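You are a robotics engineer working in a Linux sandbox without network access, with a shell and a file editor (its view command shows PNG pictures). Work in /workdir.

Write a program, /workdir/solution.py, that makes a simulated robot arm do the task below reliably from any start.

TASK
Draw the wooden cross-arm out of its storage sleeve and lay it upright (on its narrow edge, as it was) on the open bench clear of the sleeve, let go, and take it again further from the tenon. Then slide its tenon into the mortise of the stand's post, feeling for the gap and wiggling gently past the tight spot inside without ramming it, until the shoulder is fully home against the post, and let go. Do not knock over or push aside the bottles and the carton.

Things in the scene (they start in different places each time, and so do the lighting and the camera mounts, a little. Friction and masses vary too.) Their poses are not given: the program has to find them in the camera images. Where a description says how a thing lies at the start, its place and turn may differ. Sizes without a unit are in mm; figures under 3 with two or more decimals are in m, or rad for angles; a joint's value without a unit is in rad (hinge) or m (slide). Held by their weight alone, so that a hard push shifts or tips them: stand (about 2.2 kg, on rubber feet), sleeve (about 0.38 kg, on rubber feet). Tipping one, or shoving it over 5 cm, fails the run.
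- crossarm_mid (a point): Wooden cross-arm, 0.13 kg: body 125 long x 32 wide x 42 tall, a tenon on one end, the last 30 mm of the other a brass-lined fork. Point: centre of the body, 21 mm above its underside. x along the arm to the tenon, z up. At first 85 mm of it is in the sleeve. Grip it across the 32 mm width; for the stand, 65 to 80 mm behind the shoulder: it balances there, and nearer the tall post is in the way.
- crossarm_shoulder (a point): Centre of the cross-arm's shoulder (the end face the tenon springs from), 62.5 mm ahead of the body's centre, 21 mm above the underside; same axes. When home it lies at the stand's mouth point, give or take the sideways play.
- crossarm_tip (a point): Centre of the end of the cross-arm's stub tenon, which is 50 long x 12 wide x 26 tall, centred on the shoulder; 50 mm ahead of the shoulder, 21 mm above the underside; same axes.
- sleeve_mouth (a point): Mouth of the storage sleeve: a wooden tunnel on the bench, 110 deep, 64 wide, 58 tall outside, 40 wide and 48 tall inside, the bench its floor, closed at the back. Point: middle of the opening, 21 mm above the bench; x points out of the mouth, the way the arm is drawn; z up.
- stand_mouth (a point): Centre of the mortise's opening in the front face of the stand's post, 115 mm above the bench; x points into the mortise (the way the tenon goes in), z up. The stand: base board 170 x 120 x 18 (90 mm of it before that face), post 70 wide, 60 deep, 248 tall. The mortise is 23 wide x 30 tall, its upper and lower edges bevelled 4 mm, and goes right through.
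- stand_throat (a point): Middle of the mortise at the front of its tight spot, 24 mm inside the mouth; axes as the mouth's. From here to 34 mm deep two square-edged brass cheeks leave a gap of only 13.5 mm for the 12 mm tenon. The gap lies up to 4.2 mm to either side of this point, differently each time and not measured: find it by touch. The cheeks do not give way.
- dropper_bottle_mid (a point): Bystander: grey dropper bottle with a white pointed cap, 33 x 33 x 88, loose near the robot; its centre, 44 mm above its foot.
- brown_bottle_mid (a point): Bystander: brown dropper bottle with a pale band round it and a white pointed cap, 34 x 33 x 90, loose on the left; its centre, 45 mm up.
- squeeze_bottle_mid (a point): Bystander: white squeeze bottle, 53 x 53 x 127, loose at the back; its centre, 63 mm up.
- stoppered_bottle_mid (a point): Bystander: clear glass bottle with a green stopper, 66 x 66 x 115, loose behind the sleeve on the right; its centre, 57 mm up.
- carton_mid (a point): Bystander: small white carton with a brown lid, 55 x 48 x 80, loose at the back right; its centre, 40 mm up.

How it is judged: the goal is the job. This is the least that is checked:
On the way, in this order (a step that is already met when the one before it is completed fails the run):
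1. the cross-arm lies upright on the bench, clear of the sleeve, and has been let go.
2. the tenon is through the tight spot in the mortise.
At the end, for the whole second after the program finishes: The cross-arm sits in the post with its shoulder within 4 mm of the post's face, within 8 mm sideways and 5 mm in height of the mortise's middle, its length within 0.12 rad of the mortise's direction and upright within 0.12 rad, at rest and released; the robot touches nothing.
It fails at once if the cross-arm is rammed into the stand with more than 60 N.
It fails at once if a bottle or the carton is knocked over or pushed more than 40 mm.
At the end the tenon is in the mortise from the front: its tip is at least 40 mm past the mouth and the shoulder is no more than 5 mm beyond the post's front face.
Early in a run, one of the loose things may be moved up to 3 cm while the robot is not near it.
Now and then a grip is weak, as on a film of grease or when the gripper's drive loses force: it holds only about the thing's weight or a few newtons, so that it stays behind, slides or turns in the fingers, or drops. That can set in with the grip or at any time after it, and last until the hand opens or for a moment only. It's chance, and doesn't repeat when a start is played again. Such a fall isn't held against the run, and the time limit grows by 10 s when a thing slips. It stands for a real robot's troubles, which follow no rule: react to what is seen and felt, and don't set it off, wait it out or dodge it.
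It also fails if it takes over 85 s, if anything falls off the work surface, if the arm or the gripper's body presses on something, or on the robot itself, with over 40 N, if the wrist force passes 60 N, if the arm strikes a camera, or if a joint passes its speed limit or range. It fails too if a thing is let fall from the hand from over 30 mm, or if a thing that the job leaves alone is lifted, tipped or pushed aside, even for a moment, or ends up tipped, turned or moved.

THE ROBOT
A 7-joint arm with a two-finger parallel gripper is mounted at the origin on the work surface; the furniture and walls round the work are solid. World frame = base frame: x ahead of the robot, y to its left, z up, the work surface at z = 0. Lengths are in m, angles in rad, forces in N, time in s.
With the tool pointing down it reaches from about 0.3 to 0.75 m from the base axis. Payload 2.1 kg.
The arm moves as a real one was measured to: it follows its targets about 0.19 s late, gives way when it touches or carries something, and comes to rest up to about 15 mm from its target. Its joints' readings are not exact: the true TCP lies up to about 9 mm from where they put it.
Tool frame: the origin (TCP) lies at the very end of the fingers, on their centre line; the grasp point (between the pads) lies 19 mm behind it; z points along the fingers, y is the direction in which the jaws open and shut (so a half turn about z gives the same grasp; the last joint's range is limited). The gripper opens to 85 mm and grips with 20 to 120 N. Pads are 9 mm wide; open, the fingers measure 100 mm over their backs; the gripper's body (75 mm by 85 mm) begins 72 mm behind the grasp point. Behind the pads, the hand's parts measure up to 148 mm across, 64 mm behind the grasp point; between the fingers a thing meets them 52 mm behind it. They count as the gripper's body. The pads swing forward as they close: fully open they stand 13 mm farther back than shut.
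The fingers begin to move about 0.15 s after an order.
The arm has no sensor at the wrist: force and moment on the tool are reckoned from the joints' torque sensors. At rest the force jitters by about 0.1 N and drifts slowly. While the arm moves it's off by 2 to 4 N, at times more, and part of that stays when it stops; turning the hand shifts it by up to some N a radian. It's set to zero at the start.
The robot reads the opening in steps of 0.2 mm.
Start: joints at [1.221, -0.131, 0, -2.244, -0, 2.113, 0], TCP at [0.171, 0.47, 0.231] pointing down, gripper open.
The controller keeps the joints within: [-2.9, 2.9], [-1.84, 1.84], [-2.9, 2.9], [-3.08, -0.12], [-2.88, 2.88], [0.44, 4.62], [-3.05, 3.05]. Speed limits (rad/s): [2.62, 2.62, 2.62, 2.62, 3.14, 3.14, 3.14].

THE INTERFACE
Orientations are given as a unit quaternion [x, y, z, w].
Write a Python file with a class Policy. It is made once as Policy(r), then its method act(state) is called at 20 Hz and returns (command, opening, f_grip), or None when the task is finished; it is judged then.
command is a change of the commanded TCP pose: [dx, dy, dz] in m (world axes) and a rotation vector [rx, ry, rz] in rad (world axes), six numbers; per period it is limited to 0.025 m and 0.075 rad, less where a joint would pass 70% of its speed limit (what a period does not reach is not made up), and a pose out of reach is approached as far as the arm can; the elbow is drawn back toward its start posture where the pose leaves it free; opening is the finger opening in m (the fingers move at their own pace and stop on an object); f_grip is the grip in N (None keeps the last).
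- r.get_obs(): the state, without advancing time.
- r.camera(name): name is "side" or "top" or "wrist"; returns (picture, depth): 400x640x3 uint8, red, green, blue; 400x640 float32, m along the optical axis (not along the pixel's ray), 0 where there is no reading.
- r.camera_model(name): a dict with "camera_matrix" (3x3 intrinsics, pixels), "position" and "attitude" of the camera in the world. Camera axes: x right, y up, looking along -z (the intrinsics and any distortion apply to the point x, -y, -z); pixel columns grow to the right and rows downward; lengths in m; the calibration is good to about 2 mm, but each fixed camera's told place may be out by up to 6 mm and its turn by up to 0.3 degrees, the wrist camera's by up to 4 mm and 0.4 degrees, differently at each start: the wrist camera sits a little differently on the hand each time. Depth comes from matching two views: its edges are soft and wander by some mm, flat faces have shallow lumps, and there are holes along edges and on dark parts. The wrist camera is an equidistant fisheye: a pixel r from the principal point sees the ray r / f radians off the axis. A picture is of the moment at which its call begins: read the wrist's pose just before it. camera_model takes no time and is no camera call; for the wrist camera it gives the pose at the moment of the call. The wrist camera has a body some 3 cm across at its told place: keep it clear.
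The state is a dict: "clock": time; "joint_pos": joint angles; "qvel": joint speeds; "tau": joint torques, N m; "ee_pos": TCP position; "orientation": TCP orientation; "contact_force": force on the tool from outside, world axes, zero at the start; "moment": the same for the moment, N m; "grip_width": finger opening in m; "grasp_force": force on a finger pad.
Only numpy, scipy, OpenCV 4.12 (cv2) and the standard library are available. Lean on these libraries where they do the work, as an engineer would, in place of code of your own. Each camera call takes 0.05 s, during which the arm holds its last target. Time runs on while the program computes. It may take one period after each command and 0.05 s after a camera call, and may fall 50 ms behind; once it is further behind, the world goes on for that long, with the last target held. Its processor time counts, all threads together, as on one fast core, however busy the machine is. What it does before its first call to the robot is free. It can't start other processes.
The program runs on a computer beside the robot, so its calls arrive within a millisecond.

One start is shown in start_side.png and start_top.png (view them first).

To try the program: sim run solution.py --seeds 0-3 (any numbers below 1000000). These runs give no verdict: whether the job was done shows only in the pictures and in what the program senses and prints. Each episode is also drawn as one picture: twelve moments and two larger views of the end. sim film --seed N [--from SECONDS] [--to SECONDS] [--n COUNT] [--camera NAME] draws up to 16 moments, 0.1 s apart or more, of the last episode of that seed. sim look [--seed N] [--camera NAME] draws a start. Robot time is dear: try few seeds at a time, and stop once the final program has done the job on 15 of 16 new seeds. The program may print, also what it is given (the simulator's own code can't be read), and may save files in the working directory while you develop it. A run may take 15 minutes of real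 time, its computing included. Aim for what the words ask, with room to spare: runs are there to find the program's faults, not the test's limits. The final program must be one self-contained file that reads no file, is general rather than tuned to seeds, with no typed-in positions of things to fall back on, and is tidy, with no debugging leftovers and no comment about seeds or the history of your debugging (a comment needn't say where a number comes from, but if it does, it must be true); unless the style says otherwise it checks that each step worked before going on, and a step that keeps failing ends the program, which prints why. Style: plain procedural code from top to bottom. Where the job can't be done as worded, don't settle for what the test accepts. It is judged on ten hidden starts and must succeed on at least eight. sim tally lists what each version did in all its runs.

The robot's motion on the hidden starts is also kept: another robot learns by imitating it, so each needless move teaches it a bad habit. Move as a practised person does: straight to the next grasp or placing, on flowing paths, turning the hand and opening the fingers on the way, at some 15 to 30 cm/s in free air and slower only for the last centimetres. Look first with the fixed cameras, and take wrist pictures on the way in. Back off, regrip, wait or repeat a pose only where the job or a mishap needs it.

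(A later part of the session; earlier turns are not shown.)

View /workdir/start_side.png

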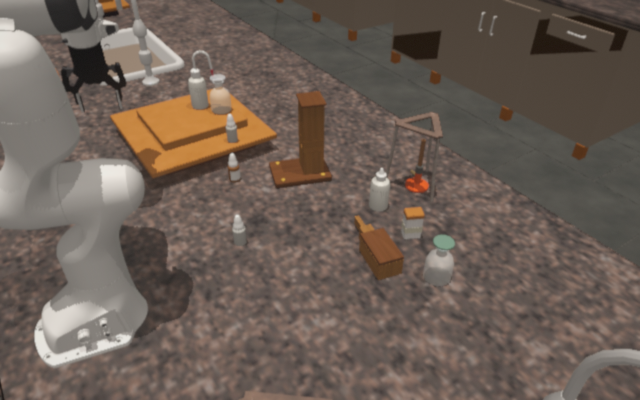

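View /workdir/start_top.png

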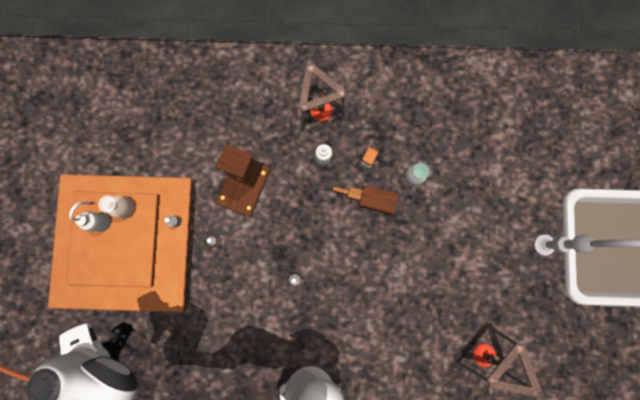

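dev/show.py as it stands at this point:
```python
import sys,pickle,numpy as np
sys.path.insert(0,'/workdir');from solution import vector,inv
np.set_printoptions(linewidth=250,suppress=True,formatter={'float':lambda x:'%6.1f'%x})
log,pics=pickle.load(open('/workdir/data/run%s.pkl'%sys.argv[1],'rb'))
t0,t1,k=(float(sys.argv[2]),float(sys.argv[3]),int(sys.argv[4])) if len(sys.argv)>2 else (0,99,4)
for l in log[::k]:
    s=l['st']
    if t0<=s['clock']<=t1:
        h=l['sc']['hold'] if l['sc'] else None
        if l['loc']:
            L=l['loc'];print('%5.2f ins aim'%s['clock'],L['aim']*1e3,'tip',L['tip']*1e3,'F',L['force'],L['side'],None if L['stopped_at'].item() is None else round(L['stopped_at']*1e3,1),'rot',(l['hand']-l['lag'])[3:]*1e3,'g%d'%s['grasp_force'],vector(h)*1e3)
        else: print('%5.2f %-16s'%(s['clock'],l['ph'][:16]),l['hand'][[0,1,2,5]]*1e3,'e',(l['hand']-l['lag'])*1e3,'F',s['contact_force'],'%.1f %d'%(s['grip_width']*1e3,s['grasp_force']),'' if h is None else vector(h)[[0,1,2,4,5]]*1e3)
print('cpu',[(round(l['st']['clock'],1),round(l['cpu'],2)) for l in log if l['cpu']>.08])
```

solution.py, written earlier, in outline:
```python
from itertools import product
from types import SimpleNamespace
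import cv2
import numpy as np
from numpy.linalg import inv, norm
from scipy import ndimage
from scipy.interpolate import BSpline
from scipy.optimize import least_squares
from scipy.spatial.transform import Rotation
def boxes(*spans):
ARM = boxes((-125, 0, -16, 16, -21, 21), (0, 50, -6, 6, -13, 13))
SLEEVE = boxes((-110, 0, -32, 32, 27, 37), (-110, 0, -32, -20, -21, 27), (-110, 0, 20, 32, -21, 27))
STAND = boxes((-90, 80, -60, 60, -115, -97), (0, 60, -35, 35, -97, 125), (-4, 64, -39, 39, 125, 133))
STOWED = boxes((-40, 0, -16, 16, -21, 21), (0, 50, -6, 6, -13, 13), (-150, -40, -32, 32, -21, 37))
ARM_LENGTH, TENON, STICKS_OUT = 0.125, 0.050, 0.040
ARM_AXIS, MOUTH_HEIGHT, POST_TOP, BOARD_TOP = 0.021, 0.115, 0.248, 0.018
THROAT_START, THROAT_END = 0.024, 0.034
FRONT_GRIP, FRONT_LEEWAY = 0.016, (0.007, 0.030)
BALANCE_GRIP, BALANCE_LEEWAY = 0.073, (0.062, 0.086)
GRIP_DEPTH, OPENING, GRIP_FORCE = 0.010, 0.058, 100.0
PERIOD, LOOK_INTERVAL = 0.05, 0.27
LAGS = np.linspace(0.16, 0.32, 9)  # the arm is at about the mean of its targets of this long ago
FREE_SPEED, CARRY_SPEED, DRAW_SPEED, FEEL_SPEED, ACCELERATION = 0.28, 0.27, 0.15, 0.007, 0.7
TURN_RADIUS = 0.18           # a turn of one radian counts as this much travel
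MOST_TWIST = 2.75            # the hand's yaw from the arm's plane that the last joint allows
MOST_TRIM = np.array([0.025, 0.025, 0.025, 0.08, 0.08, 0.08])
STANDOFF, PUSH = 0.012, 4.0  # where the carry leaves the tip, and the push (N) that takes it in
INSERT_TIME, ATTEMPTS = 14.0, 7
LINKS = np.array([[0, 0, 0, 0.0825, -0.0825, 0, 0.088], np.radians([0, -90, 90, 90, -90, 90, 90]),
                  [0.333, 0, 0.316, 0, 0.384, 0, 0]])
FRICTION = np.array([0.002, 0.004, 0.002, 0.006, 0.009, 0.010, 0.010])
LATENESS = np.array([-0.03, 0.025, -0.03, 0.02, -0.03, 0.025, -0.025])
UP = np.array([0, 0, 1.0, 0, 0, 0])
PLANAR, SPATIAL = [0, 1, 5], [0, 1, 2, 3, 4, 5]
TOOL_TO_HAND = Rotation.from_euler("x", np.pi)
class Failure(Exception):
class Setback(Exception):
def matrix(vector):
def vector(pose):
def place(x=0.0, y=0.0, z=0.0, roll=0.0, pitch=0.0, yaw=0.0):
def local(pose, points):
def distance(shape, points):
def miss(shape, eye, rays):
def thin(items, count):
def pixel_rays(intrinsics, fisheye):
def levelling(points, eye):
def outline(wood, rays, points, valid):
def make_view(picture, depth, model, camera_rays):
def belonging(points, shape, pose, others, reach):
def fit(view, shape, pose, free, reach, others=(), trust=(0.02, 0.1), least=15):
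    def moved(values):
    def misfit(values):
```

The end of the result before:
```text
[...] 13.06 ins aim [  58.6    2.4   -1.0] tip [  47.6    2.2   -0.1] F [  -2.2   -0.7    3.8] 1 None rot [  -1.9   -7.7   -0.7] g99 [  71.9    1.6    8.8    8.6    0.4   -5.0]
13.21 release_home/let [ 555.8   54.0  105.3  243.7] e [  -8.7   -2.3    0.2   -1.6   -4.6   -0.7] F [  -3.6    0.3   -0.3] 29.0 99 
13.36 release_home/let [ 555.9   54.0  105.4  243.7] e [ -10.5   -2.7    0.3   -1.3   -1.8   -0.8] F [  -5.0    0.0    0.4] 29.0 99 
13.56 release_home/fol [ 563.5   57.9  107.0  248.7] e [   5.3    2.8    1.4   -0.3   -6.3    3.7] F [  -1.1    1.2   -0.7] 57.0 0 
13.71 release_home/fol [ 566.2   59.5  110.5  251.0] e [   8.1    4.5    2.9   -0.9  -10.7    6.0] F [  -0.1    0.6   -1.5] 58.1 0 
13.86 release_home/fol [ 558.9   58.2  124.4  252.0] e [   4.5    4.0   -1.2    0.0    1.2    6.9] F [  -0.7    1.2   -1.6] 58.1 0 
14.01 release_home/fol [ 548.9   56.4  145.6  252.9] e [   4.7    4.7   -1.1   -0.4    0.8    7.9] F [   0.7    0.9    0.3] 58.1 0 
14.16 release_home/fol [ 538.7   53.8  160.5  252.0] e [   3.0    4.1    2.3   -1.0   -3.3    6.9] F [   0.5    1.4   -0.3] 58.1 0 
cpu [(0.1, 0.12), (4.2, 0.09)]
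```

```bash
cd /workdir/dev; python3 show.py 1 4.2 6 2; python3 show.py 1 11.3 23 3;  python3 show.py 2 8.4 12 3; python3 show.py 4 9.8 11.5 3; python3 v.py 1 4 7
```

View /workdir/pics/o.png

```text
 4.20 take             [ 481.3 -314.4   12.1 1360.4] e [   4.1   -1.9    0.9    0.8   -1.7   -2.1] F [   0.2    1.7   -0.9] 52.0 0 
 4.30 take             [ 481.9 -313.8   11.0 1359.2] e [   4.6   -1.4   -0.0   -1.4   -6.0   -4.4] F [  -1.4    2.5   -0.1] 37.1 0 
 4.45 draw_out/follow  [ 482.9 -313.3   11.6 1361.9] e [   5.6   -0.9    0.6   -5.3  -11.9   -1.7] F [  -0.9    2.0   -1.8] 29.0 98 [  17.5    4.8    9.7   -1.8  187.1]
 4.55 draw_out/follow  [ 482.8 -313.3   11.2 1365.9] e [   5.5   -0.8    0.2   -5.2  -12.8    2.3] F [  -0.6    1.3   -1.0] 29.0 98 [  17.5    4.8    9.7   -1.8  187.1]
 4.65 draw_out/follow  [ 483.5 -312.0   11.2 1339.6] e [   5.5   -0.9    0.1   -8.9   -9.9  -17.0] F [  -0.5   -0.4    0.5] 29.0 98 [  17.5    4.8    9.7   -1.8  187.1]
 4.80 draw_out/follow  [ 485.2 -304.0   11.4 1284.9] e [   2.9   -4.9   -0.7   -8.6   -1.0  -11.4] F [   1.7    0.4   -0.4] 29.0 97 [  17.5    5.0    9.4   16.5  167.6]
 4.90 draw_out/follow  [ 487.1 -294.9   11.5 1251.8] e [   2.8   -5.7   -1.0   -8.1   -3.5    0.9] F [   1.3   -0.9    0.6] 29.0 97 [  17.5    5.0    9.4   16.5  167.6]
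 5.10 recover/let_go   [ 494.0 -269.1   12.8 1175.7] e [   3.1   -2.9   -0.4   -1.8   -0.9    4.8] F [   1.7    0.3    0.1] 29.0 97 
 5.20 recover/let_go   [ 497.1 -257.5   13.3 1156.6] e [   1.9   -2.0   -0.1    1.1   -1.8   16.6] F [   1.8    1.4    0.6] 29.0 97 
 5.30 recover/let_go   [ 498.5 -251.5   13.3 1143.8] e [   1.3   -0.2   -0.1    2.1   -3.0   14.4] F [   0.5    1.8    1.1] 35.1 0 
 5.45 recover          [ 496.7 -248.2   12.7 1127.6] e [  -0.5    3.0   -0.7    7.4   -1.5   -1.8] F [  -0.0    0.9    1.4] 57.0 0 
 5.60 take/follow      [ 495.9 -248.2   12.8 1122.3] e [  -1.3    3.0   -0.6    7.4   -0.3   -7.1] F [  -0.2    1.2    1.2] 58.1 0 
 5.70 take/follow      [ 494.8 -249.5   12.7 1120.4] e [  -2.4    1.8   -0.7    9.8    4.6   -9.0] F [  -0.6    0.6    1.2] 58.1 0 
 5.85 take/follow      [ 493.5 -248.7   13.2 1109.6] e [  -4.8    2.9    1.4   -0.9    5.0    7.4] F [  -0.3    0.5    1.1] 58.1 0 
 5.95 take/follow      [ 495.2 -248.2   14.0 1105.1] e [  -3.7    3.6    3.1  -13.2    1.7   17.3] F [  -0.8    1.1    1.0] 58.1 0 
cpu [(0.1, 0.11), (5.1, 0.08)]
11.30 carry/follow     [ 522.3  135.7  109.3  328.9] e [  -4.5   -0.4    5.0   -0.1    3.6   18.6] F [  -2.4   -0.0   -2.0] 29.0 99 [  71.4   -1.3   10.6    3.5    7.8]
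11.50 ins aim [  -7.3   -0.1    0.1] tip [ -19.4    0.9    0.6] F [   0.1   -0.1    0.1] 0 None rot [   3.0    5.0    4.2] g99 [  71.4   -1.7   10.8   19.1   -0.1    4.1]
11.70 ins aim [   0.8   -0.0    0.0] tip [ -13.9   -1.1   -2.7] F [  -0.3   -0.2   -0.3] 0 None rot [   4.2    7.3   -1.3] g99 [  71.4   -1.4   10.5   18.3    3.3    6.8]
11.85 ins aim [   6.8   -0.0    0.0] tip [  -7.2   -1.5   -1.7] F [  -0.6   -0.4    0.1] 0 None rot [   3.8    3.9   -2.4] g99 [  71.4   -1.4   10.5   18.3    3.3    6.8]
12.05 ins aim [  14.8   -0.0    0.0] tip [   0.9   -0.5    0.6] F [  -0.0   -0.5    0.4] 0 None rot [   1.9    2.7   -0.5] g99 [  71.5   -1.4   10.4   17.9    3.2    6.6]
12.20 ins aim [  19.7   -0.0    0.0] tip [   6.1   -0.3    0.7] F [  -0.0   -0.0    0.2] 0 None rot [   1.4    1.9   -1.6] g99 [  71.5   -1.4   10.4   17.9    3.2    6.6]
12.40 ins aim [  24.4   -0.0    0.0] tip [  13.1   -0.7   -0.1] F [  -0.4   -0.1    0.8] 0 None rot [   1.1    1.0   -0.7] g99 [  71.4   -1.7   10.4   19.8    3.5    4.4]
12.60 ins aim [  28.0   -0.0    0.0] tip [  17.3   -0.8   -0.9] F [  -0.3    0.4    1.7] 0 None rot [   0.4    1.9   -0.9] g99 [  71.4   -1.6   10.8   16.4   -1.3    4.9]
12.75 ins aim [  30.7   -0.0    0.1] tip [  21.6   -0.7   -0.9] F [  -1.0    1.2    2.0] 0 None rot [  -0.6    1.6   -0.5] g99 [  71.4   -1.6   10.8   16.4   -1.3    4.9]
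12.95 ins aim [  32.5   -0.0    0.2] tip [  23.0   -0.8   -1.5] F [  -2.5    1.3    2.2] 0 None rot [  -2.3    6.8   -0.1] g99 [  71.4   -1.6   10.7   17.6    1.4    5.8]
13.10 ins aim [  32.9    1.0    0.4] tip [  23.1   -0.8   -1.8] F [  -3.0    1.1    2.2] 1 23.0 rot [  -3.4    9.5    0.1] g99 [  71.4   -1.6   10.7   17.6    1.4    5.8]
13.30 ins aim [  33.2    2.4    0.5] tip [  23.1   -0.7   -1.8] F [  -3.0    0.9    2.2] 1 23.0 rot [  -4.6    9.7    0.6] g99 [  71.5   -1.7   10.4   19.9    3.9    5.0]
13.50 ins aim [  33.6    3.8    0.7] tip [  23.0   -0.1   -1.9] F [  -3.1    0.5    2.0] 1 23.0 rot [  -5.8    9.9    0.7] g99 [  71.4   -1.5   10.5   20.7    5.3    6.4]
13.65 ins aim [  33.8    4.9    0.7] tip [  23.1    1.3   -1.9] F [  -3.7    0.3    1.8] 1 23.0 rot [  -6.4    9.9    1.0] g99 [  71.4   -1.5   10.5   20.7    5.3    6.4]
13.85 ins aim [  33.7    6.3    0.7] tip [  23.1    2.8   -2.0] F [  -4.2    0.6    1.2] 1 23.0 rot [  -7.5    9.9    1.4] g99 [  71.3   -1.3   10.7   18.9    1.7    8.0]
14.00 ins aim [  33.6    7.3    0.7] tip [  23.2    3.7   -1.9] F [  -4.7    0.4    1.1] 1 23.0 rot [  -8.0    9.9    1.5] g99 [  71.3   -1.3   10.7   18.9    1.7    8.0]
14.20 ins aim [  33.5    8.7    0.7] tip [  23.1    4.7   -2.1] F [  -4.3    0.2    1.3] 1 23.0 rot [  -8.4   10.5    0.9] g99 [  71.4   -1.4   10.8   19.3    2.9    7.4]
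14.40 ins aim [  33.4   10.1    0.7] tip [  23.1    4.7   -2.1] F [  -4.3   -0.4    1.5] 1 23.0 rot [  -9.2   10.2   -0.5] g99 [  71.4   -1.4   10.8   16.2   -0.0    7.2]
14.55 ins aim [  33.3   11.2    0.7] tip [  23.0    4.9   -2.2] F [  -4.3   -1.1    1.5] 1 23.0 rot [  -9.0   10.3   -2.2] g99 [  71.4   -1.4   10.8   16.2   -0.0    7.2]
14.75 ins aim [  33.2   12.6    0.8] tip [  23.0    5.0   -2.2] F [  -4.1   -2.0    1.7] 1 23.0 rot [  -7.6   10.3   -5.4] g99 [  71.4   -1.5   10.6   15.5    1.4    6.0]
14.90 ins aim [  33.3   12.2    0.8] tip [  23.0    5.2   -2.1] F [  -3.4   -2.5    1.1] -1 23.0 rot [  -7.0   10.1   -7.4] g99 [  71.4   -1.5   10.6   15.5    1.4    6.0]
15.10 ins aim [  33.6   10.8    0.8] tip [  23.0    5.2   -2.0] F [  -3.2   -3.3    0.8] -1 23.0 rot [  -6.4   10.1   -9.0] g99 [  71.5   -1.1   10.4   14.0    2.9    9.1]
15.30 ins aim [  33.9    9.4    0.8] tip [  23.0    5.2   -1.8] F [  -3.3   -3.3    0.1] -1 23.0 rot [  -5.0    9.3  -10.7] g99 [  71.4   -1.2   10.0   14.6    9.8    8.5]
15.45 ins aim [  34.1    8.4    0.8] tip [  23.1    5.3   -1.7] F [  -3.5   -3.7    0.0] -1 23.0 rot [  -4.0    8.3  -11.0] g99 [  71.4   -1.2   10.0   14.6    9.8    8.5]
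15.65 ins aim [  34.3    7.0    0.8] tip [  23.1    5.4   -1.6] F [  -3.6   -3.4   -0.8] -1 23.0 rot [  -1.0    6.3   -8.2] g99 [  71.4   -1.5   10.4   14.4    4.5    5.7]
15.80 ins aim [  34.4    5.9    0.8] tip [  23.1    5.4   -1.5] F [  -3.6   -3.0   -1.0] -1 23.0 rot [   0.6    4.9   -6.2] g99 [  71.4   -1.5   10.4   14.4    4.5    5.7]
16.00 ins aim [  34.5    4.5    0.8] tip [  23.1    5.4   -1.1] F [  -4.0   -2.8   -1.1] -1 23.0 rot [   1.6    3.4   -3.6] g99 [  71.4   -1.5   10.2   14.1    5.8    5.5]
16.20 ins aim [  34.4    3.1    0.8] tip [  23.1    5.4   -0.6] F [  -4.0   -2.6   -1.0] -1 23.0 rot [   2.5    2.0   -1.3] g99 [  71.4   -1.4   10.1   17.0    8.9    6.6]
16.35 ins aim [  34.4    2.1    0.8] tip [  23.1    5.3    0.4] F [  -4.3   -2.0   -0.8] -1 23.0 rot [   3.0    1.0   -0.0] g99 [  71.4   -1.4   10.1   17.0    8.9    6.6]
16.55 ins aim [  34.3    0.7    0.8] tip [  23.2    5.2    1.0] F [  -4.4   -1.2   -0.6] -1 23.0 rot [   3.6   -0.3    1.9] g99 [  71.3   -1.4   10.2   17.6    6.6    6.6]
16.70 ins aim [  34.2   -0.4    0.8] tip [  23.2    5.1    1.3] F [  -4.6   -0.5   -0.4] -1 23.0 rot [   4.2   -0.9    3.0] g99 [  71.3   -1.4   10.2   17.6    6.6    6.6]
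16.90 ins aim [  34.0   -1.8    0.8] tip [  23.2    5.0    1.5] F [  -4.4    0.1   -0.3] -1 23.0 rot [   5.2   -1.7    4.6] g99 [  71.4   -1.2   10.4   16.3    4.8    8.7]
17.10 ins aim [  33.9   -3.2    0.8] tip [  23.1    4.8    1.5] F [  -4.5    0.9    0.1] -1 23.0 rot [   5.8   -1.9    6.5] g99 [  71.4   -1.5   10.5   17.7    4.3    5.9]
17.25 ins aim [  33.8   -4.2    0.8] tip [  23.1    4.5    1.6] F [  -4.5    2.2    0.4] -1 23.0 rot [   6.1   -2.2    7.8] g99 [  71.4   -1.5   10.5   17.7    4.3    5.9]
17.45 ins aim [  33.7   -5.6    0.8] tip [  23.1    3.2    1.8] F [  -4.1    2.6    0.2] -1 23.0 rot [   5.8   -2.8    8.4] g99 [  71.4   -1.5   10.6   20.0    3.0    6.8]
17.60 ins aim [  33.7   -6.7    0.8] tip [  23.1    0.7    1.8] F [  -3.5    2.6    0.1] -1 23.0 rot [   4.8   -3.2    6.0] g99 [  71.4   -1.5   10.6   20.0    3.0    6.8]
17.80 ins aim [  35.6   -8.1    0.7] tip [  24.1   -3.2    2.6] F [  -1.1    4.0   -2.4] -1 23.0 rot [   3.3   -7.0    2.2] g99 [  71.4   -1.2   10.5   19.2    4.8    9.0]
18.00 ins aim [  39.2   -9.5    0.5] tip [  24.1   -3.3    2.6] F [  -0.9    4.3   -2.3] -1 23.0 rot [   3.8   -7.2    3.7] g99 [  71.4   -1.5   10.1   19.1    7.6    6.0]
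18.15 ins aim [  41.9   -8.4    0.3] tip [  24.1   -3.5    2.5] F [  -1.1    4.7   -2.2] 1 23.0 rot [   4.1   -7.1    4.4] g99 [  71.4   -1.5   10.1   19.1    7.6    6.0]
18.35 ins aim [  44.2   -3.4    0.3] tip [  25.3   -3.6    2.4] F [  -1.8    4.7   -1.4] 1 None rot [   4.4   -7.8    4.3] g99 [  71.4   -1.4   10.1   20.9    9.8    7.7]
18.50 ins aim [  45.3   -3.0    0.3] tip [  27.6   -3.1    2.4] F [  -2.1    3.0   -1.4] 1 None rot [   4.3   -9.5    5.1] g99 [  71.4   -1.4   10.1   20.9    9.8    7.7]
18.70 ins aim [  48.5   -2.7    0.3] tip [  31.2   -3.0    2.4] F [  -1.5    2.5   -1.4] 1 None rot [   3.4  -11.9    4.2] g99 [  71.4   -1.3   10.4   16.4    5.4    8.4]
18.90 ins aim [  52.0   -2.6   -0.1] tip [  34.4   -2.9    2.5] F [  -1.3    1.6   -1.7] 1 None rot [   3.0  -15.5    1.8] g99 [  71.4   -1.2   10.1   14.8    8.6    9.1]
19.05 ins aim [  54.6   -2.6   -0.5] tip [  39.3   -2.9    2.3] F [  -1.3    0.7   -1.6] 1 None rot [   2.7  -16.7    0.3] g99 [  71.4   -1.2   10.1   14.8    8.6    9.1]
19.25 ins aim [  57.8   -2.6   -1.1] tip [  43.9   -2.9    2.2] F [  -1.0    0.4   -0.7] 1 None rot [   2.6  -13.0   -0.7] g99 [  71.4   -0.9   10.1   19.5    7.7   11.6]
19.40 ins aim [  60.5   -2.6   -1.1] tip [  47.0   -2.9    2.0] F [  -0.3    0.0   -1.0] 1 None rot [   2.4  -11.1   -1.0] g99 [  71.4   -0.9   10.1   19.5    7.7   11.6]
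19.60 ins aim [  62.5   -2.6   -1.1] tip [  49.0   -3.0    1.5] F [  -2.9   -0.2    0.3] 1 None rot [   2.0   -3.1   -1.2] g99 [  71.4   -0.7   10.1   15.9    7.9   12.8]
19.75 release_home/let [ 604.4  160.0  105.5  295.3] e [ -11.9   -3.9    2.5    1.7    2.7   -1.3] F [  -6.1   -2.2   -1.1] 29.0 99 
19.90 release_home/let [ 604.7  160.1  105.5  295.2] e [ -12.5   -4.1    2.4    1.4    5.4   -1.4] F [  -2.9   -1.3   -0.7] 35.0 0 
20.20 take/follow      [ 616.8  163.3  110.2  293.6] e [   9.5    2.5    3.7   -0.3  -14.2   -1.1] F [  -2.7   -0.5   -0.1] 58.1 0 
20.35 take/follow      [ 616.1  162.7  107.8  293.5] e [   8.8    1.8    1.2   -0.4  -20.7   -1.2] F [  -1.7    0.1   -0.2] 58.1 0 
20.55 take/follow      [ 610.3  161.2   97.0  303.2] e [   7.4    3.0   -2.0   -7.5   -9.9   -4.3] F [  -1.7   -0.7   -0.2] 58.1 0 
20.70 take/follow      [ 601.9  158.3   92.8  307.8] e [   1.2    1.4   -2.4   -6.9    7.3   -5.9] F [  -2.3   -1.4    0.8] 58.1 0 
20.95 take             [ 597.7  153.4   95.8  308.7] e [  -2.1   -2.9    2.3   -7.1   13.3   -6.1] F [  -2.6   -1.3    0.2] 58.1 0 
21.10 take             [ 598.0  153.5   96.9  307.9] e [  -2.0   -2.7    3.2   -5.8    9.8   -3.0] F [  -2.1   -1.4   -0.0] 44.5 0 
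21.30 ins aim [  48.9   -0.9   -0.8] tip [  43.6   -2.4    1.6] F [   0.0    0.0    0.0] 0 None rot [  -3.6    9.7   -0.9] g98 [  75.7    0.3    6.5   10.9   -8.3   31.9]
21.45 ins aim [  51.8   -0.9   -1.1] tip [  43.1   -2.4    1.6] F [   1.9    0.6   -2.0] 0 None rot [  -2.8   14.3   -2.2] g98 [  75.7    0.3    6.5   10.9   -8.3   31.9]
21.65 ins aim [  55.4   -0.9   -1.4] tip [  41.1   -1.7    0.7] F [   1.7    0.0   -2.9] 0 None rot [  12.6   -7.2    4.1] g98 [  75.6    0.6    6.3   12.4   -7.8   33.3]
21.80 ins aim [  58.1   -0.9   -1.7] tip [  43.4   -2.0   -0.2] F [   1.9    0.2   -2.9] 0 None rot [  13.1  -12.4    2.6] g98 [  75.6    0.6    6.3   12.4   -7.8   33.3]
22.00 ins aim [  61.7   -0.9   -1.9] tip [  48.1   -1.8   -1.4] F [   0.8    0.2   -2.8] 0 None rot [   9.0  -13.6   -0.2] g98 [  75.6    0.7    6.4   10.9   -8.2   34.5]
22.20 ins aim [  65.3   -0.9   -2.0] tip [  48.9   -1.8   -2.0] F [  -0.9    0.3   -2.0] 0 None rot [   5.2   -1.8   -1.5] g98 [  75.6   -0.1    6.7   14.1  -12.1   27.5]
22.35 release_home/let [ 599.9  160.1  106.8  270.2] e [ -12.9   -4.9   -0.2    3.0    4.9   -1.6] F [  -6.1   -3.0    0.7] 28.6 98 
22.50 release_home/let [ 599.9  160.1  106.9  269.9] e [ -15.1   -5.6   -0.2    1.6    9.1   -1.7] F [  -8.2   -3.6    1.1] 28.6 98 
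22.70 release_home/fol [ 609.3  165.8  109.3  274.2] e [   6.5    4.1    1.8    0.6   -9.0    3.2] F [  -2.2    0.6    0.5] 56.7 0 
22.85 release_home/fol [ 611.9  168.0  112.8  276.4] e [   9.3    6.4    2.4    0.5  -13.6    5.4] F [  -1.1    0.7   -0.5] 58.1 0 
23.00 release_home/fol [ 604.0  164.5  126.3  274.6] e [   4.9    3.9   -1.1   -0.5   -2.2    3.6] F [  -2.5    1.2    0.2] 58.1 0 
cpu [(0.1, 0.11), (5.1, 0.08)]
 8.50 carry/follow     [ 530.3  122.6  109.2   16.5] e [  -2.3   -6.9    1.8    1.2   13.2   52.5] F [  -0.1   -2.3   -1.8] 28.7 101 [  72.0    1.6    6.0   19.2    0.6]
 8.65 carry/follow     [ 529.7  144.5  111.9 -148.2] e [  -5.5   -2.1    4.5    1.6   12.5   30.5] F [  -1.4   -2.3   -1.1] 28.7 101 [  72.0    1.6    6.0   19.2    0.6]
 8.85 carry/follow     [ 539.3  162.8  111.3 -299.0] e [  -4.6    4.6    3.7   -2.0   10.7  -15.8] F [  -1.2   -0.4   -1.0] 28.7 101 [  71.9    1.8    6.0   18.5    2.7]
 9.05 carry/follow     [ 555.3  159.8  107.5 -322.6] e [  -2.4    3.8   -0.2   -4.9    7.1  -16.7] F [  -0.8   -1.0   -1.8] 28.7 101 [  71.9    1.3    5.9   20.0   -2.6]
 9.20 ins aim [  -8.5   -0.0   -0.0] tip [ -19.9   -3.0   -2.6] F [  -0.3   -0.1   -0.1] 0 None rot [  -6.1    4.5  -26.7] g101 [  71.9    1.3    5.9   21.1   20.0   -2.6]
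 9.40 ins aim [  -0.5   -0.0   -0.0] tip [ -10.9   -4.1   -1.1] F [  -0.4    0.1    0.2] 0 None rot [  -5.9    2.0  -31.9] g101 [  71.9    2.1    6.1   23.8   18.3    5.9]
 9.55 ins aim [   1.9   -0.0   -0.0] tip [  -6.3   -4.3    0.2] F [  -0.4   -0.2    0.3] 0 None rot [  -5.9    0.9  -31.3] g101 [  71.9    2.1    6.1   23.8   18.3    5.9]
 9.75 ins aim [   6.3   -0.0   -0.0] tip [   0.2   -3.4    0.8] F [   0.3    0.5    1.0] 0 None rot [  -4.3   -1.6  -15.2] g101 [  71.9    2.0    6.0   22.8   20.2    4.7]
 9.95 ins aim [  14.3   -0.0   -0.0] tip [   2.5   -2.6   -0.1] F [  -0.5    0.3   -0.1] 0 None rot [  -4.2   -0.8   -8.5] g101 [  71.9    2.0    6.2   21.0   17.2    4.7]
10.10 ins aim [  19.3   -0.0   -0.0] tip [   8.5   -1.5    0.1] F [   0.0    0.4   -0.5] 0 None rot [  -3.9   -1.3   -6.0] g101 [  71.9    2.0    6.2   21.0   17.2    4.7]
10.30 ins aim [  24.2   -0.0   -0.0] tip [  16.3   -1.2    0.5] F [   0.6    0.3   -0.7] 0 None rot [  -3.4   -2.2   -2.4] g101 [  71.9    2.2    6.1   21.9   18.6    6.7]
10.45 ins aim [  26.9   -0.0   -0.0] tip [  20.8   -1.3    0.0] F [   0.5    0.3   -0.7] 0 None rot [  -3.6   -2.1   -1.3] g101 [  71.9    2.2    6.1   21.9   18.6    6.7]
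10.65 ins aim [  30.4   -0.0   -0.0] tip [  23.3   -1.0   -1.1] F [  -0.9    0.1   -0.5] 0 None rot [  -4.9    2.6   -0.3] g101 [  71.9    2.0    6.1   18.2   17.6    4.6]
10.85 ins aim [  34.0   -0.0   -0.0] tip [  25.8    0.0   -0.5] F [   0.5    0.2   -0.4] 0 None rot [  -2.6   -0.0    0.5] g101 [  71.9    1.9    6.3   20.3   16.6    4.1]
11.00 ins aim [  40.0   -0.0   -0.0] tip [  31.1   -0.2    0.6] F [   0.8   -0.6   -0.8] 0 None rot [  -0.9   -2.5    0.1] g101 [  71.9    1.9    6.3   20.3   16.6    4.1]
11.20 ins aim [  46.7   -0.0   -0.2] tip [  36.8   -0.4    0.5] F [   0.7    0.1   -0.2] 0 None rot [  -1.1   -1.5    0.3] g101 [  72.0    2.1    6.0   19.2   20.0    6.1]
11.35 ins aim [  50.0   -0.0   -0.6] tip [  41.9   -0.4    0.2] F [   0.6   -0.1    0.2] 0 None rot [  -1.6   -1.5    0.4] g101 [  72.0    2.1    6.0   19.2   20.0    6.1]
11.55 ins aim [  53.6   -0.0   -1.1] tip [  48.1   -0.5   -0.6] F [   0.3   -0.4    0.2] 0 None rot [  -1.3   -2.0    0.3] g101 [  72.0    1.8    5.8   19.4   21.2    2.7]
11.75 ins aim [  55.8   -0.0   -1.1] tip [  48.9   -0.3   -2.2] F [  -1.9   -0.8    1.2] 0 None rot [  -3.8    5.5    1.0] g101 [  72.0    1.6    6.2   17.8   16.0    1.3]
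11.90 ins aim [  57.1   -0.0   -1.1] tip [  48.9   -0.3   -2.2] F [  -2.2   -0.6    0.8] 0 None rot [  -4.4    8.3    0.9] g101 [  72.0    1.6    6.2   17.8   16.0    1.3]
cpu [(0.1, 0.11)]
 9.80 carry/follow     [ 511.9  106.9  109.4 -181.8] e [  -5.3   -3.1    3.5   -1.4    7.1   30.1] F [   2.4    2.4   -1.3] 29.2 99 [  70.7   -0.0    8.9    4.6   -6.6]
10.00 carry/follow     [ 520.6  136.0  110.3 -286.6] e [  -4.0   -1.8    4.5   -2.1    5.8   35.1] F [   1.3    5.0   -1.6] 29.2 99 [  70.7    0.1    8.8    4.4   -4.8]
10.15 carry/follow     [ 532.3  137.3  107.6 -313.4] e [  -4.4   -1.7    1.8   -2.1    5.9   29.0] F [   1.0    4.1   -1.2] 29.2 99 [  70.7    0.1    8.8    4.4   -4.8]
10.35 ins aim [ -10.1    0.1   -0.1] tip [ -17.5   -2.0   -2.7] F [   0.0    0.0    0.0] 0 None rot [  -4.1    5.9    8.1] g99 [  70.7    0.2    8.6    9.1    6.0   -4.0]
10.50 ins aim [  -4.1    0.0   -0.0] tip [ -12.1   -3.5   -2.5] F [  -0.2   -0.2    0.4] 0 None rot [  -3.7    3.7    2.2] g99 [  70.7    0.2    8.6    9.1    6.0   -4.0]
10.70 ins aim [   0.3    0.0   -0.0] tip [  -5.1   -4.3    0.3] F [   0.1    0.3   -0.1] 0 None rot [  -3.3    2.2    0.7] g99 [  70.7    0.6    8.8    7.3    3.8    0.1]
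10.90 ins aim [   4.7    0.0   -0.0] tip [  -1.8   -2.9    1.1] F [  -0.2    0.1   -0.1] 0 None rot [  -3.5   -1.7  -19.3] g99 [  70.7    0.4    8.7    9.2    4.2   -1.8]
11.05 ins aim [  10.7    0.0   -0.0] tip [  -0.1   -2.8    0.3] F [  -0.4    0.5    0.1] 0 None rot [  -4.4   -1.6  -21.5] g99 [  70.7    0.4    8.7    9.2    4.2   -1.8]
11.25 ins aim [  18.3    0.0   -0.0] tip [   6.7   -2.5    0.6] F [  -0.4    0.7    0.2] 0 None rot [  -4.1   -2.2  -11.4] g99 [  70.7    0.3    8.4    8.7    7.4   -2.7]
11.40 ins aim [  22.3    0.0   -0.0] tip [  12.8   -2.5    0.5] F [  -0.6    1.0    0.4] 0 None rot [  -4.1   -2.5   -7.2] g99 [  70.7    0.3    8.4    8.7    7.4   -2.7]
cpu [(0.1, 0.11)]
```

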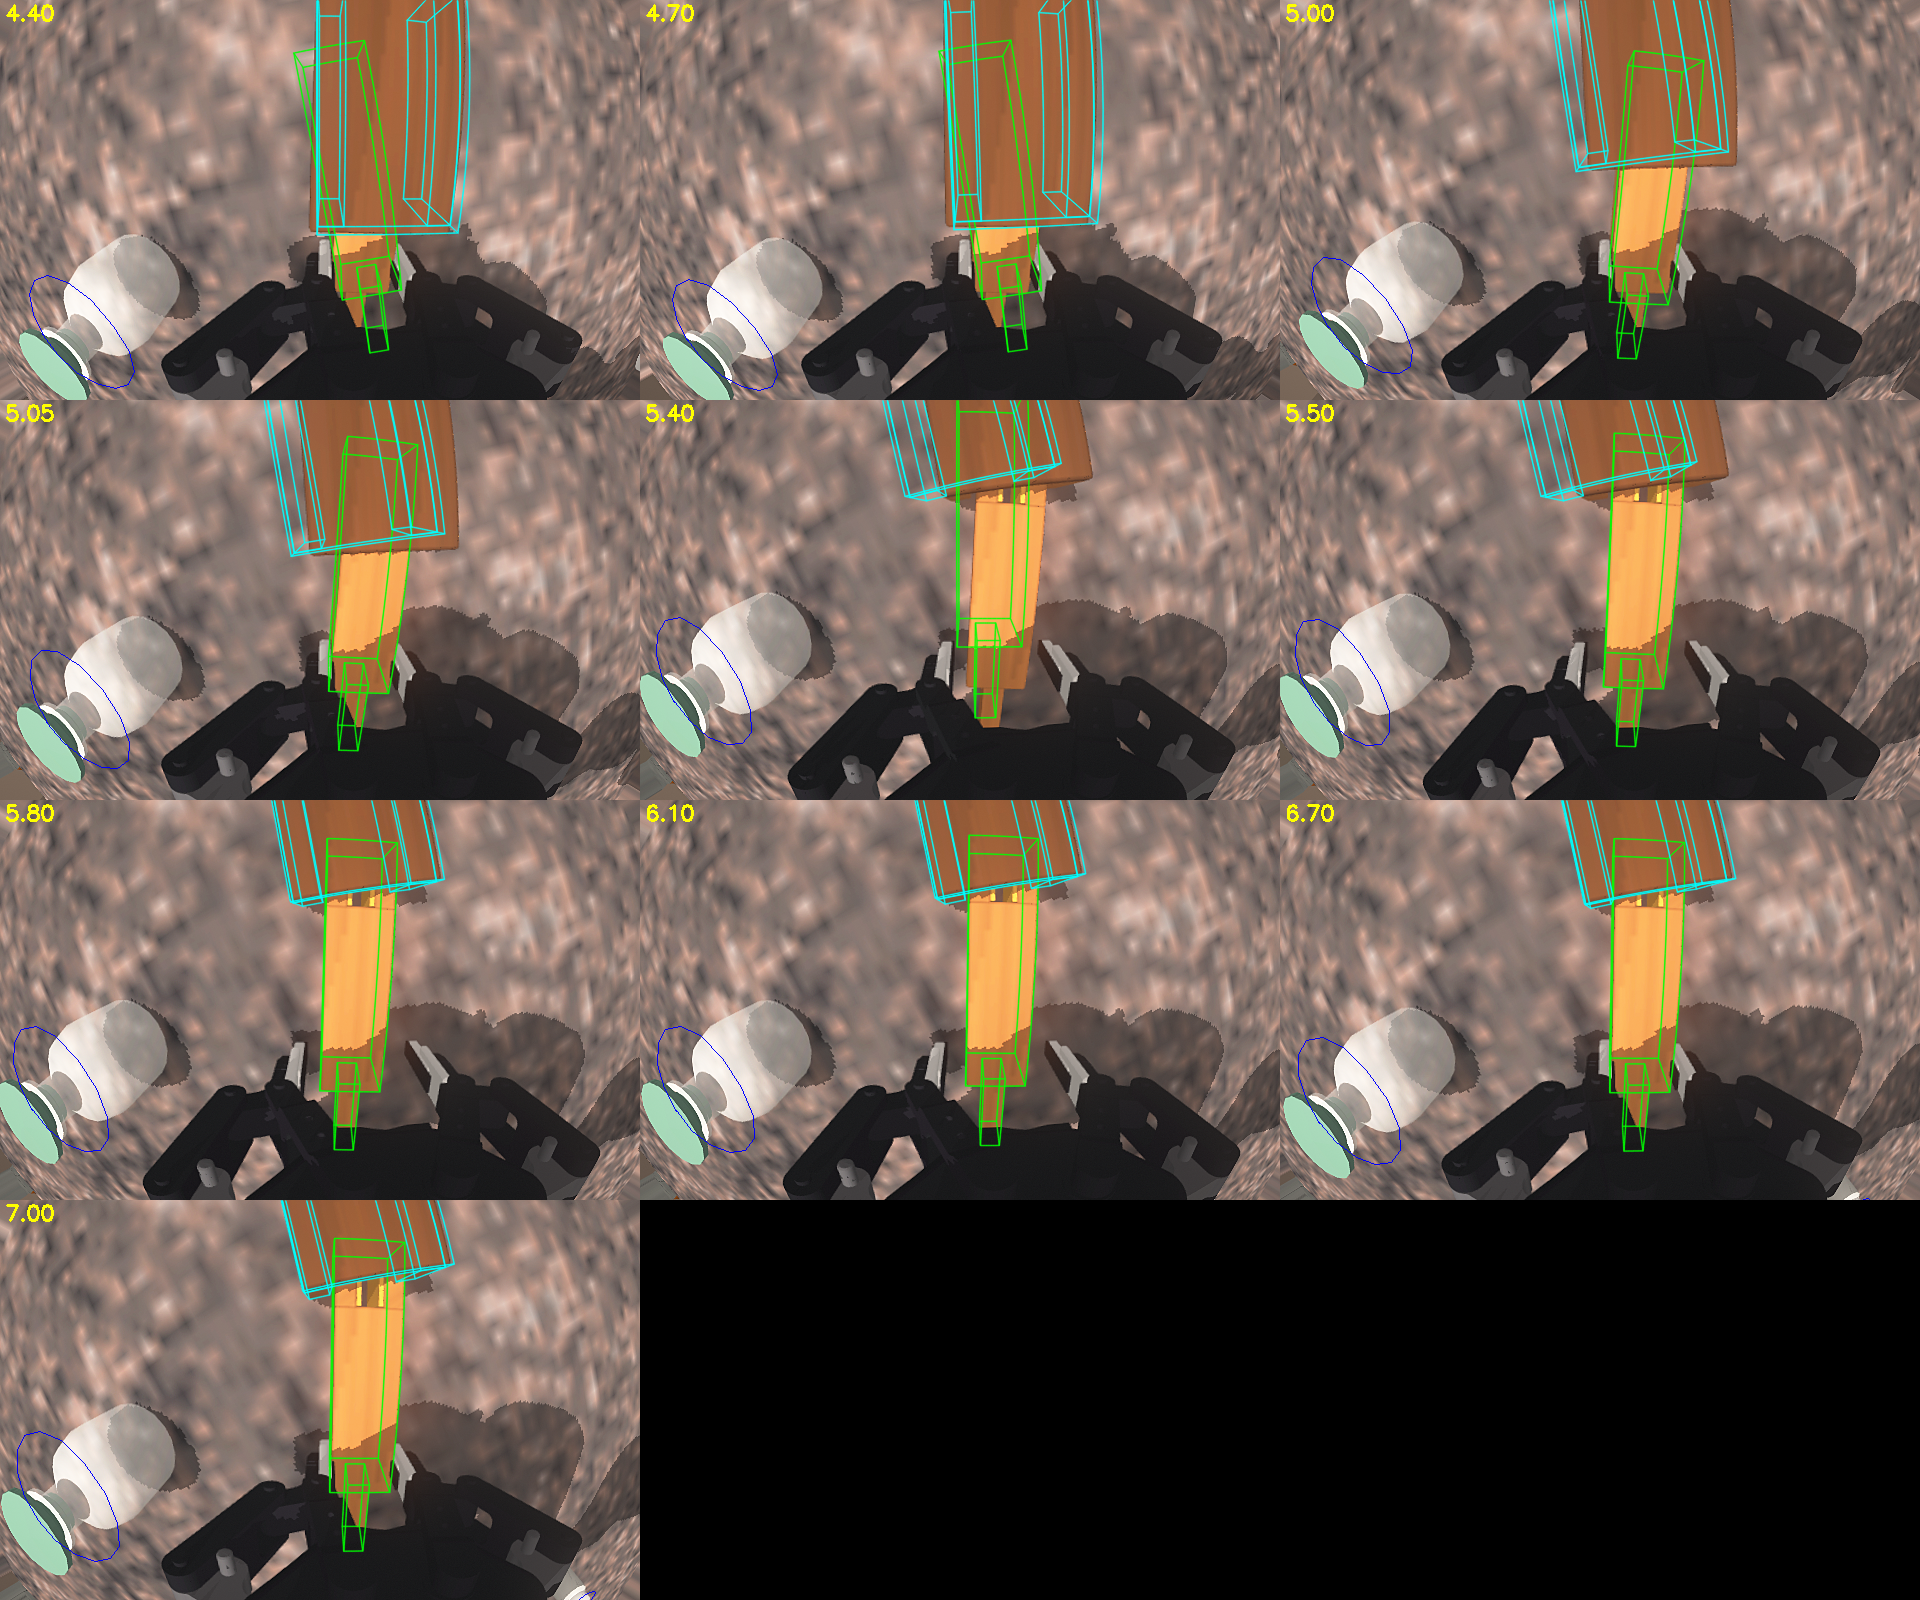

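```bash
cd /workdir/dev; cat > id3.py <<'E'
import sys,pickle,numpy as np
sys.path.insert(0,'/workdir');from solution import *
np.set_printoptions(precision=1,suppress=True,linewidth=200)
W=np.array([1,1,1,.2,.2,.2]);XX=[];YY=[];seeds=list(map(int,sys.argv[1:]));EE=[]
for n in seeds:
    log,_=pickle.load(open('../data/run%d.pkl'%n,'rb'));log=log[:-1];t=np.array([l['st']['clock'] for l in log])
    T=np.array([l['target'] for l in log]);U=np.array([l['trim']+.15*(l['lag']-l['hand']) for l in log])
    Js=[jacobian(l['st']) for l in log];drag=np.zeros(7);D=[];Q=[np.zeros(7)]
    for i in range(1,len(log)):Q.append(Q[-1]+np.linalg.pinv(Js[i])@difference(matrix(T[i]),matrix(T[i-1])))
    Q=np.array(Q)
    for i in range(len(log)):drag=np.clip(drag+(Q[i]-Q[max(i-1,0)])/.003,-1,1);D.append(drag)
    D=np.array(D);at=lambda A,x:A[np.maximum(np.searchsorted(t,x-LAGS)-1,0)].mean(0)
    for i,l in enumerate(log):
        s=l['st']
        if t[i]<.6 or not l['ph'].endswith('follow') or 'release' in l['ph']:continue
        h=np.r_[s['ee_pos'],(Rotation.from_quat(s['orientation'])*TOOL_TO_HAND).as_euler('xyz')]
        e=difference(matrix(h),matrix(at(T,t[i])+at(U,t[i])));J=Js[i]
        v=(at(Q,t[i]+.05)-at(Q,t[i]-.05))/.1;a=(at(Q,t[i]+.1)+at(Q,t[i]-.1)-2*at(Q,t[i]))/.01
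        off=np.zeros((6,7*len(seeds)));k=seeds.index(n);off[:,7*k:7*k+7]=J
        XX.append(np.c_[J*at(D,t[i]),J*v,J*a,off]*W[:,None]);YY.append(e*W)
A=np.vstack(XX);Y=np.array(YY)
for cols in (range(A.shape[1]),[*range(14),*range(21,A.shape[1])],range(21,A.shape[1])):
    B=A[:,cols];c=np.linalg.solve(B.T@B+.02*np.eye(B.shape[1]),B.T@Y.ravel());r=(Y.ravel()-B@c).reshape(-1,6)
    print((c*1e3).reshape(-1,7),'\n rms',np.sqrt((Y**2).mean(0))/W*1e3,'->',np.sqrt((r**2).mean(0))/W*1e3)
E
python3 id3.py 14 1 2 4
```

```text
[[  3.2   1.6   2.6   2.9   2.4   3.3   3.8]
 [  0.8 -11.4  -4.5 -10.8 -18.1 -21.5 -11.3]
 [  2.3  -2.4   3.1  -1.3   7.3   2.2   5.5]
 [ -9.7   6.5   8.7   1.6   1.3  -0.7   1.3]
 [ -9.7  11.3   9.7   3.2   9.    5.2  -2.8]
 [-19.3   6.9  16.2  -1.1   6.3   4.   -9.9]
 [-12.2   9.7  10.5   1.2   7.6   4.   -4.8]] 
 rms [ 4.   3.3  5.6 10.7 11.6 14.5] -> [ 3.3  2.8  3.1  8.9  9.8 10.6]
[[  2.8   2.6   2.7   4.    2.3   3.    3.3]
 [  3.2 -12.7 -10.1 -12.9 -14.6 -22.9 -12.1]
 [-10.1   6.4   8.9   1.2   1.6  -0.1   1.3]
 [ -9.7  10.5   9.7   2.1   9.3   6.5  -2.5]
 [-20.4   6.8  16.9  -1.4   6.8   4.3  -9.9]
 [-12.4   9.3  10.5   0.3   7.9   5.   -4.8]] 
 rms [ 4.   3.3  5.6 10.7 11.6 14.5] -> [ 3.5  3.1  3.2 10.7 10.3 12.5]
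[[-10.4   7.4   9.1   2.9  -0.4  -1.8   2.8]
 [ -9.9  11.2  11.1   1.9   8.2   5.5  -1.7]
 [-25.8   6.4  22.9  -1.4   3.9   3.5  -9.2]
 [-13.4   9.1  12.5   0.1   5.9   4.2  -4.8]] 
 rms [ 4.   3.3  5.6 10.7 11.6 14.5] -> [ 3.8  3.2  3.6 10.8 11.  13.9]
```

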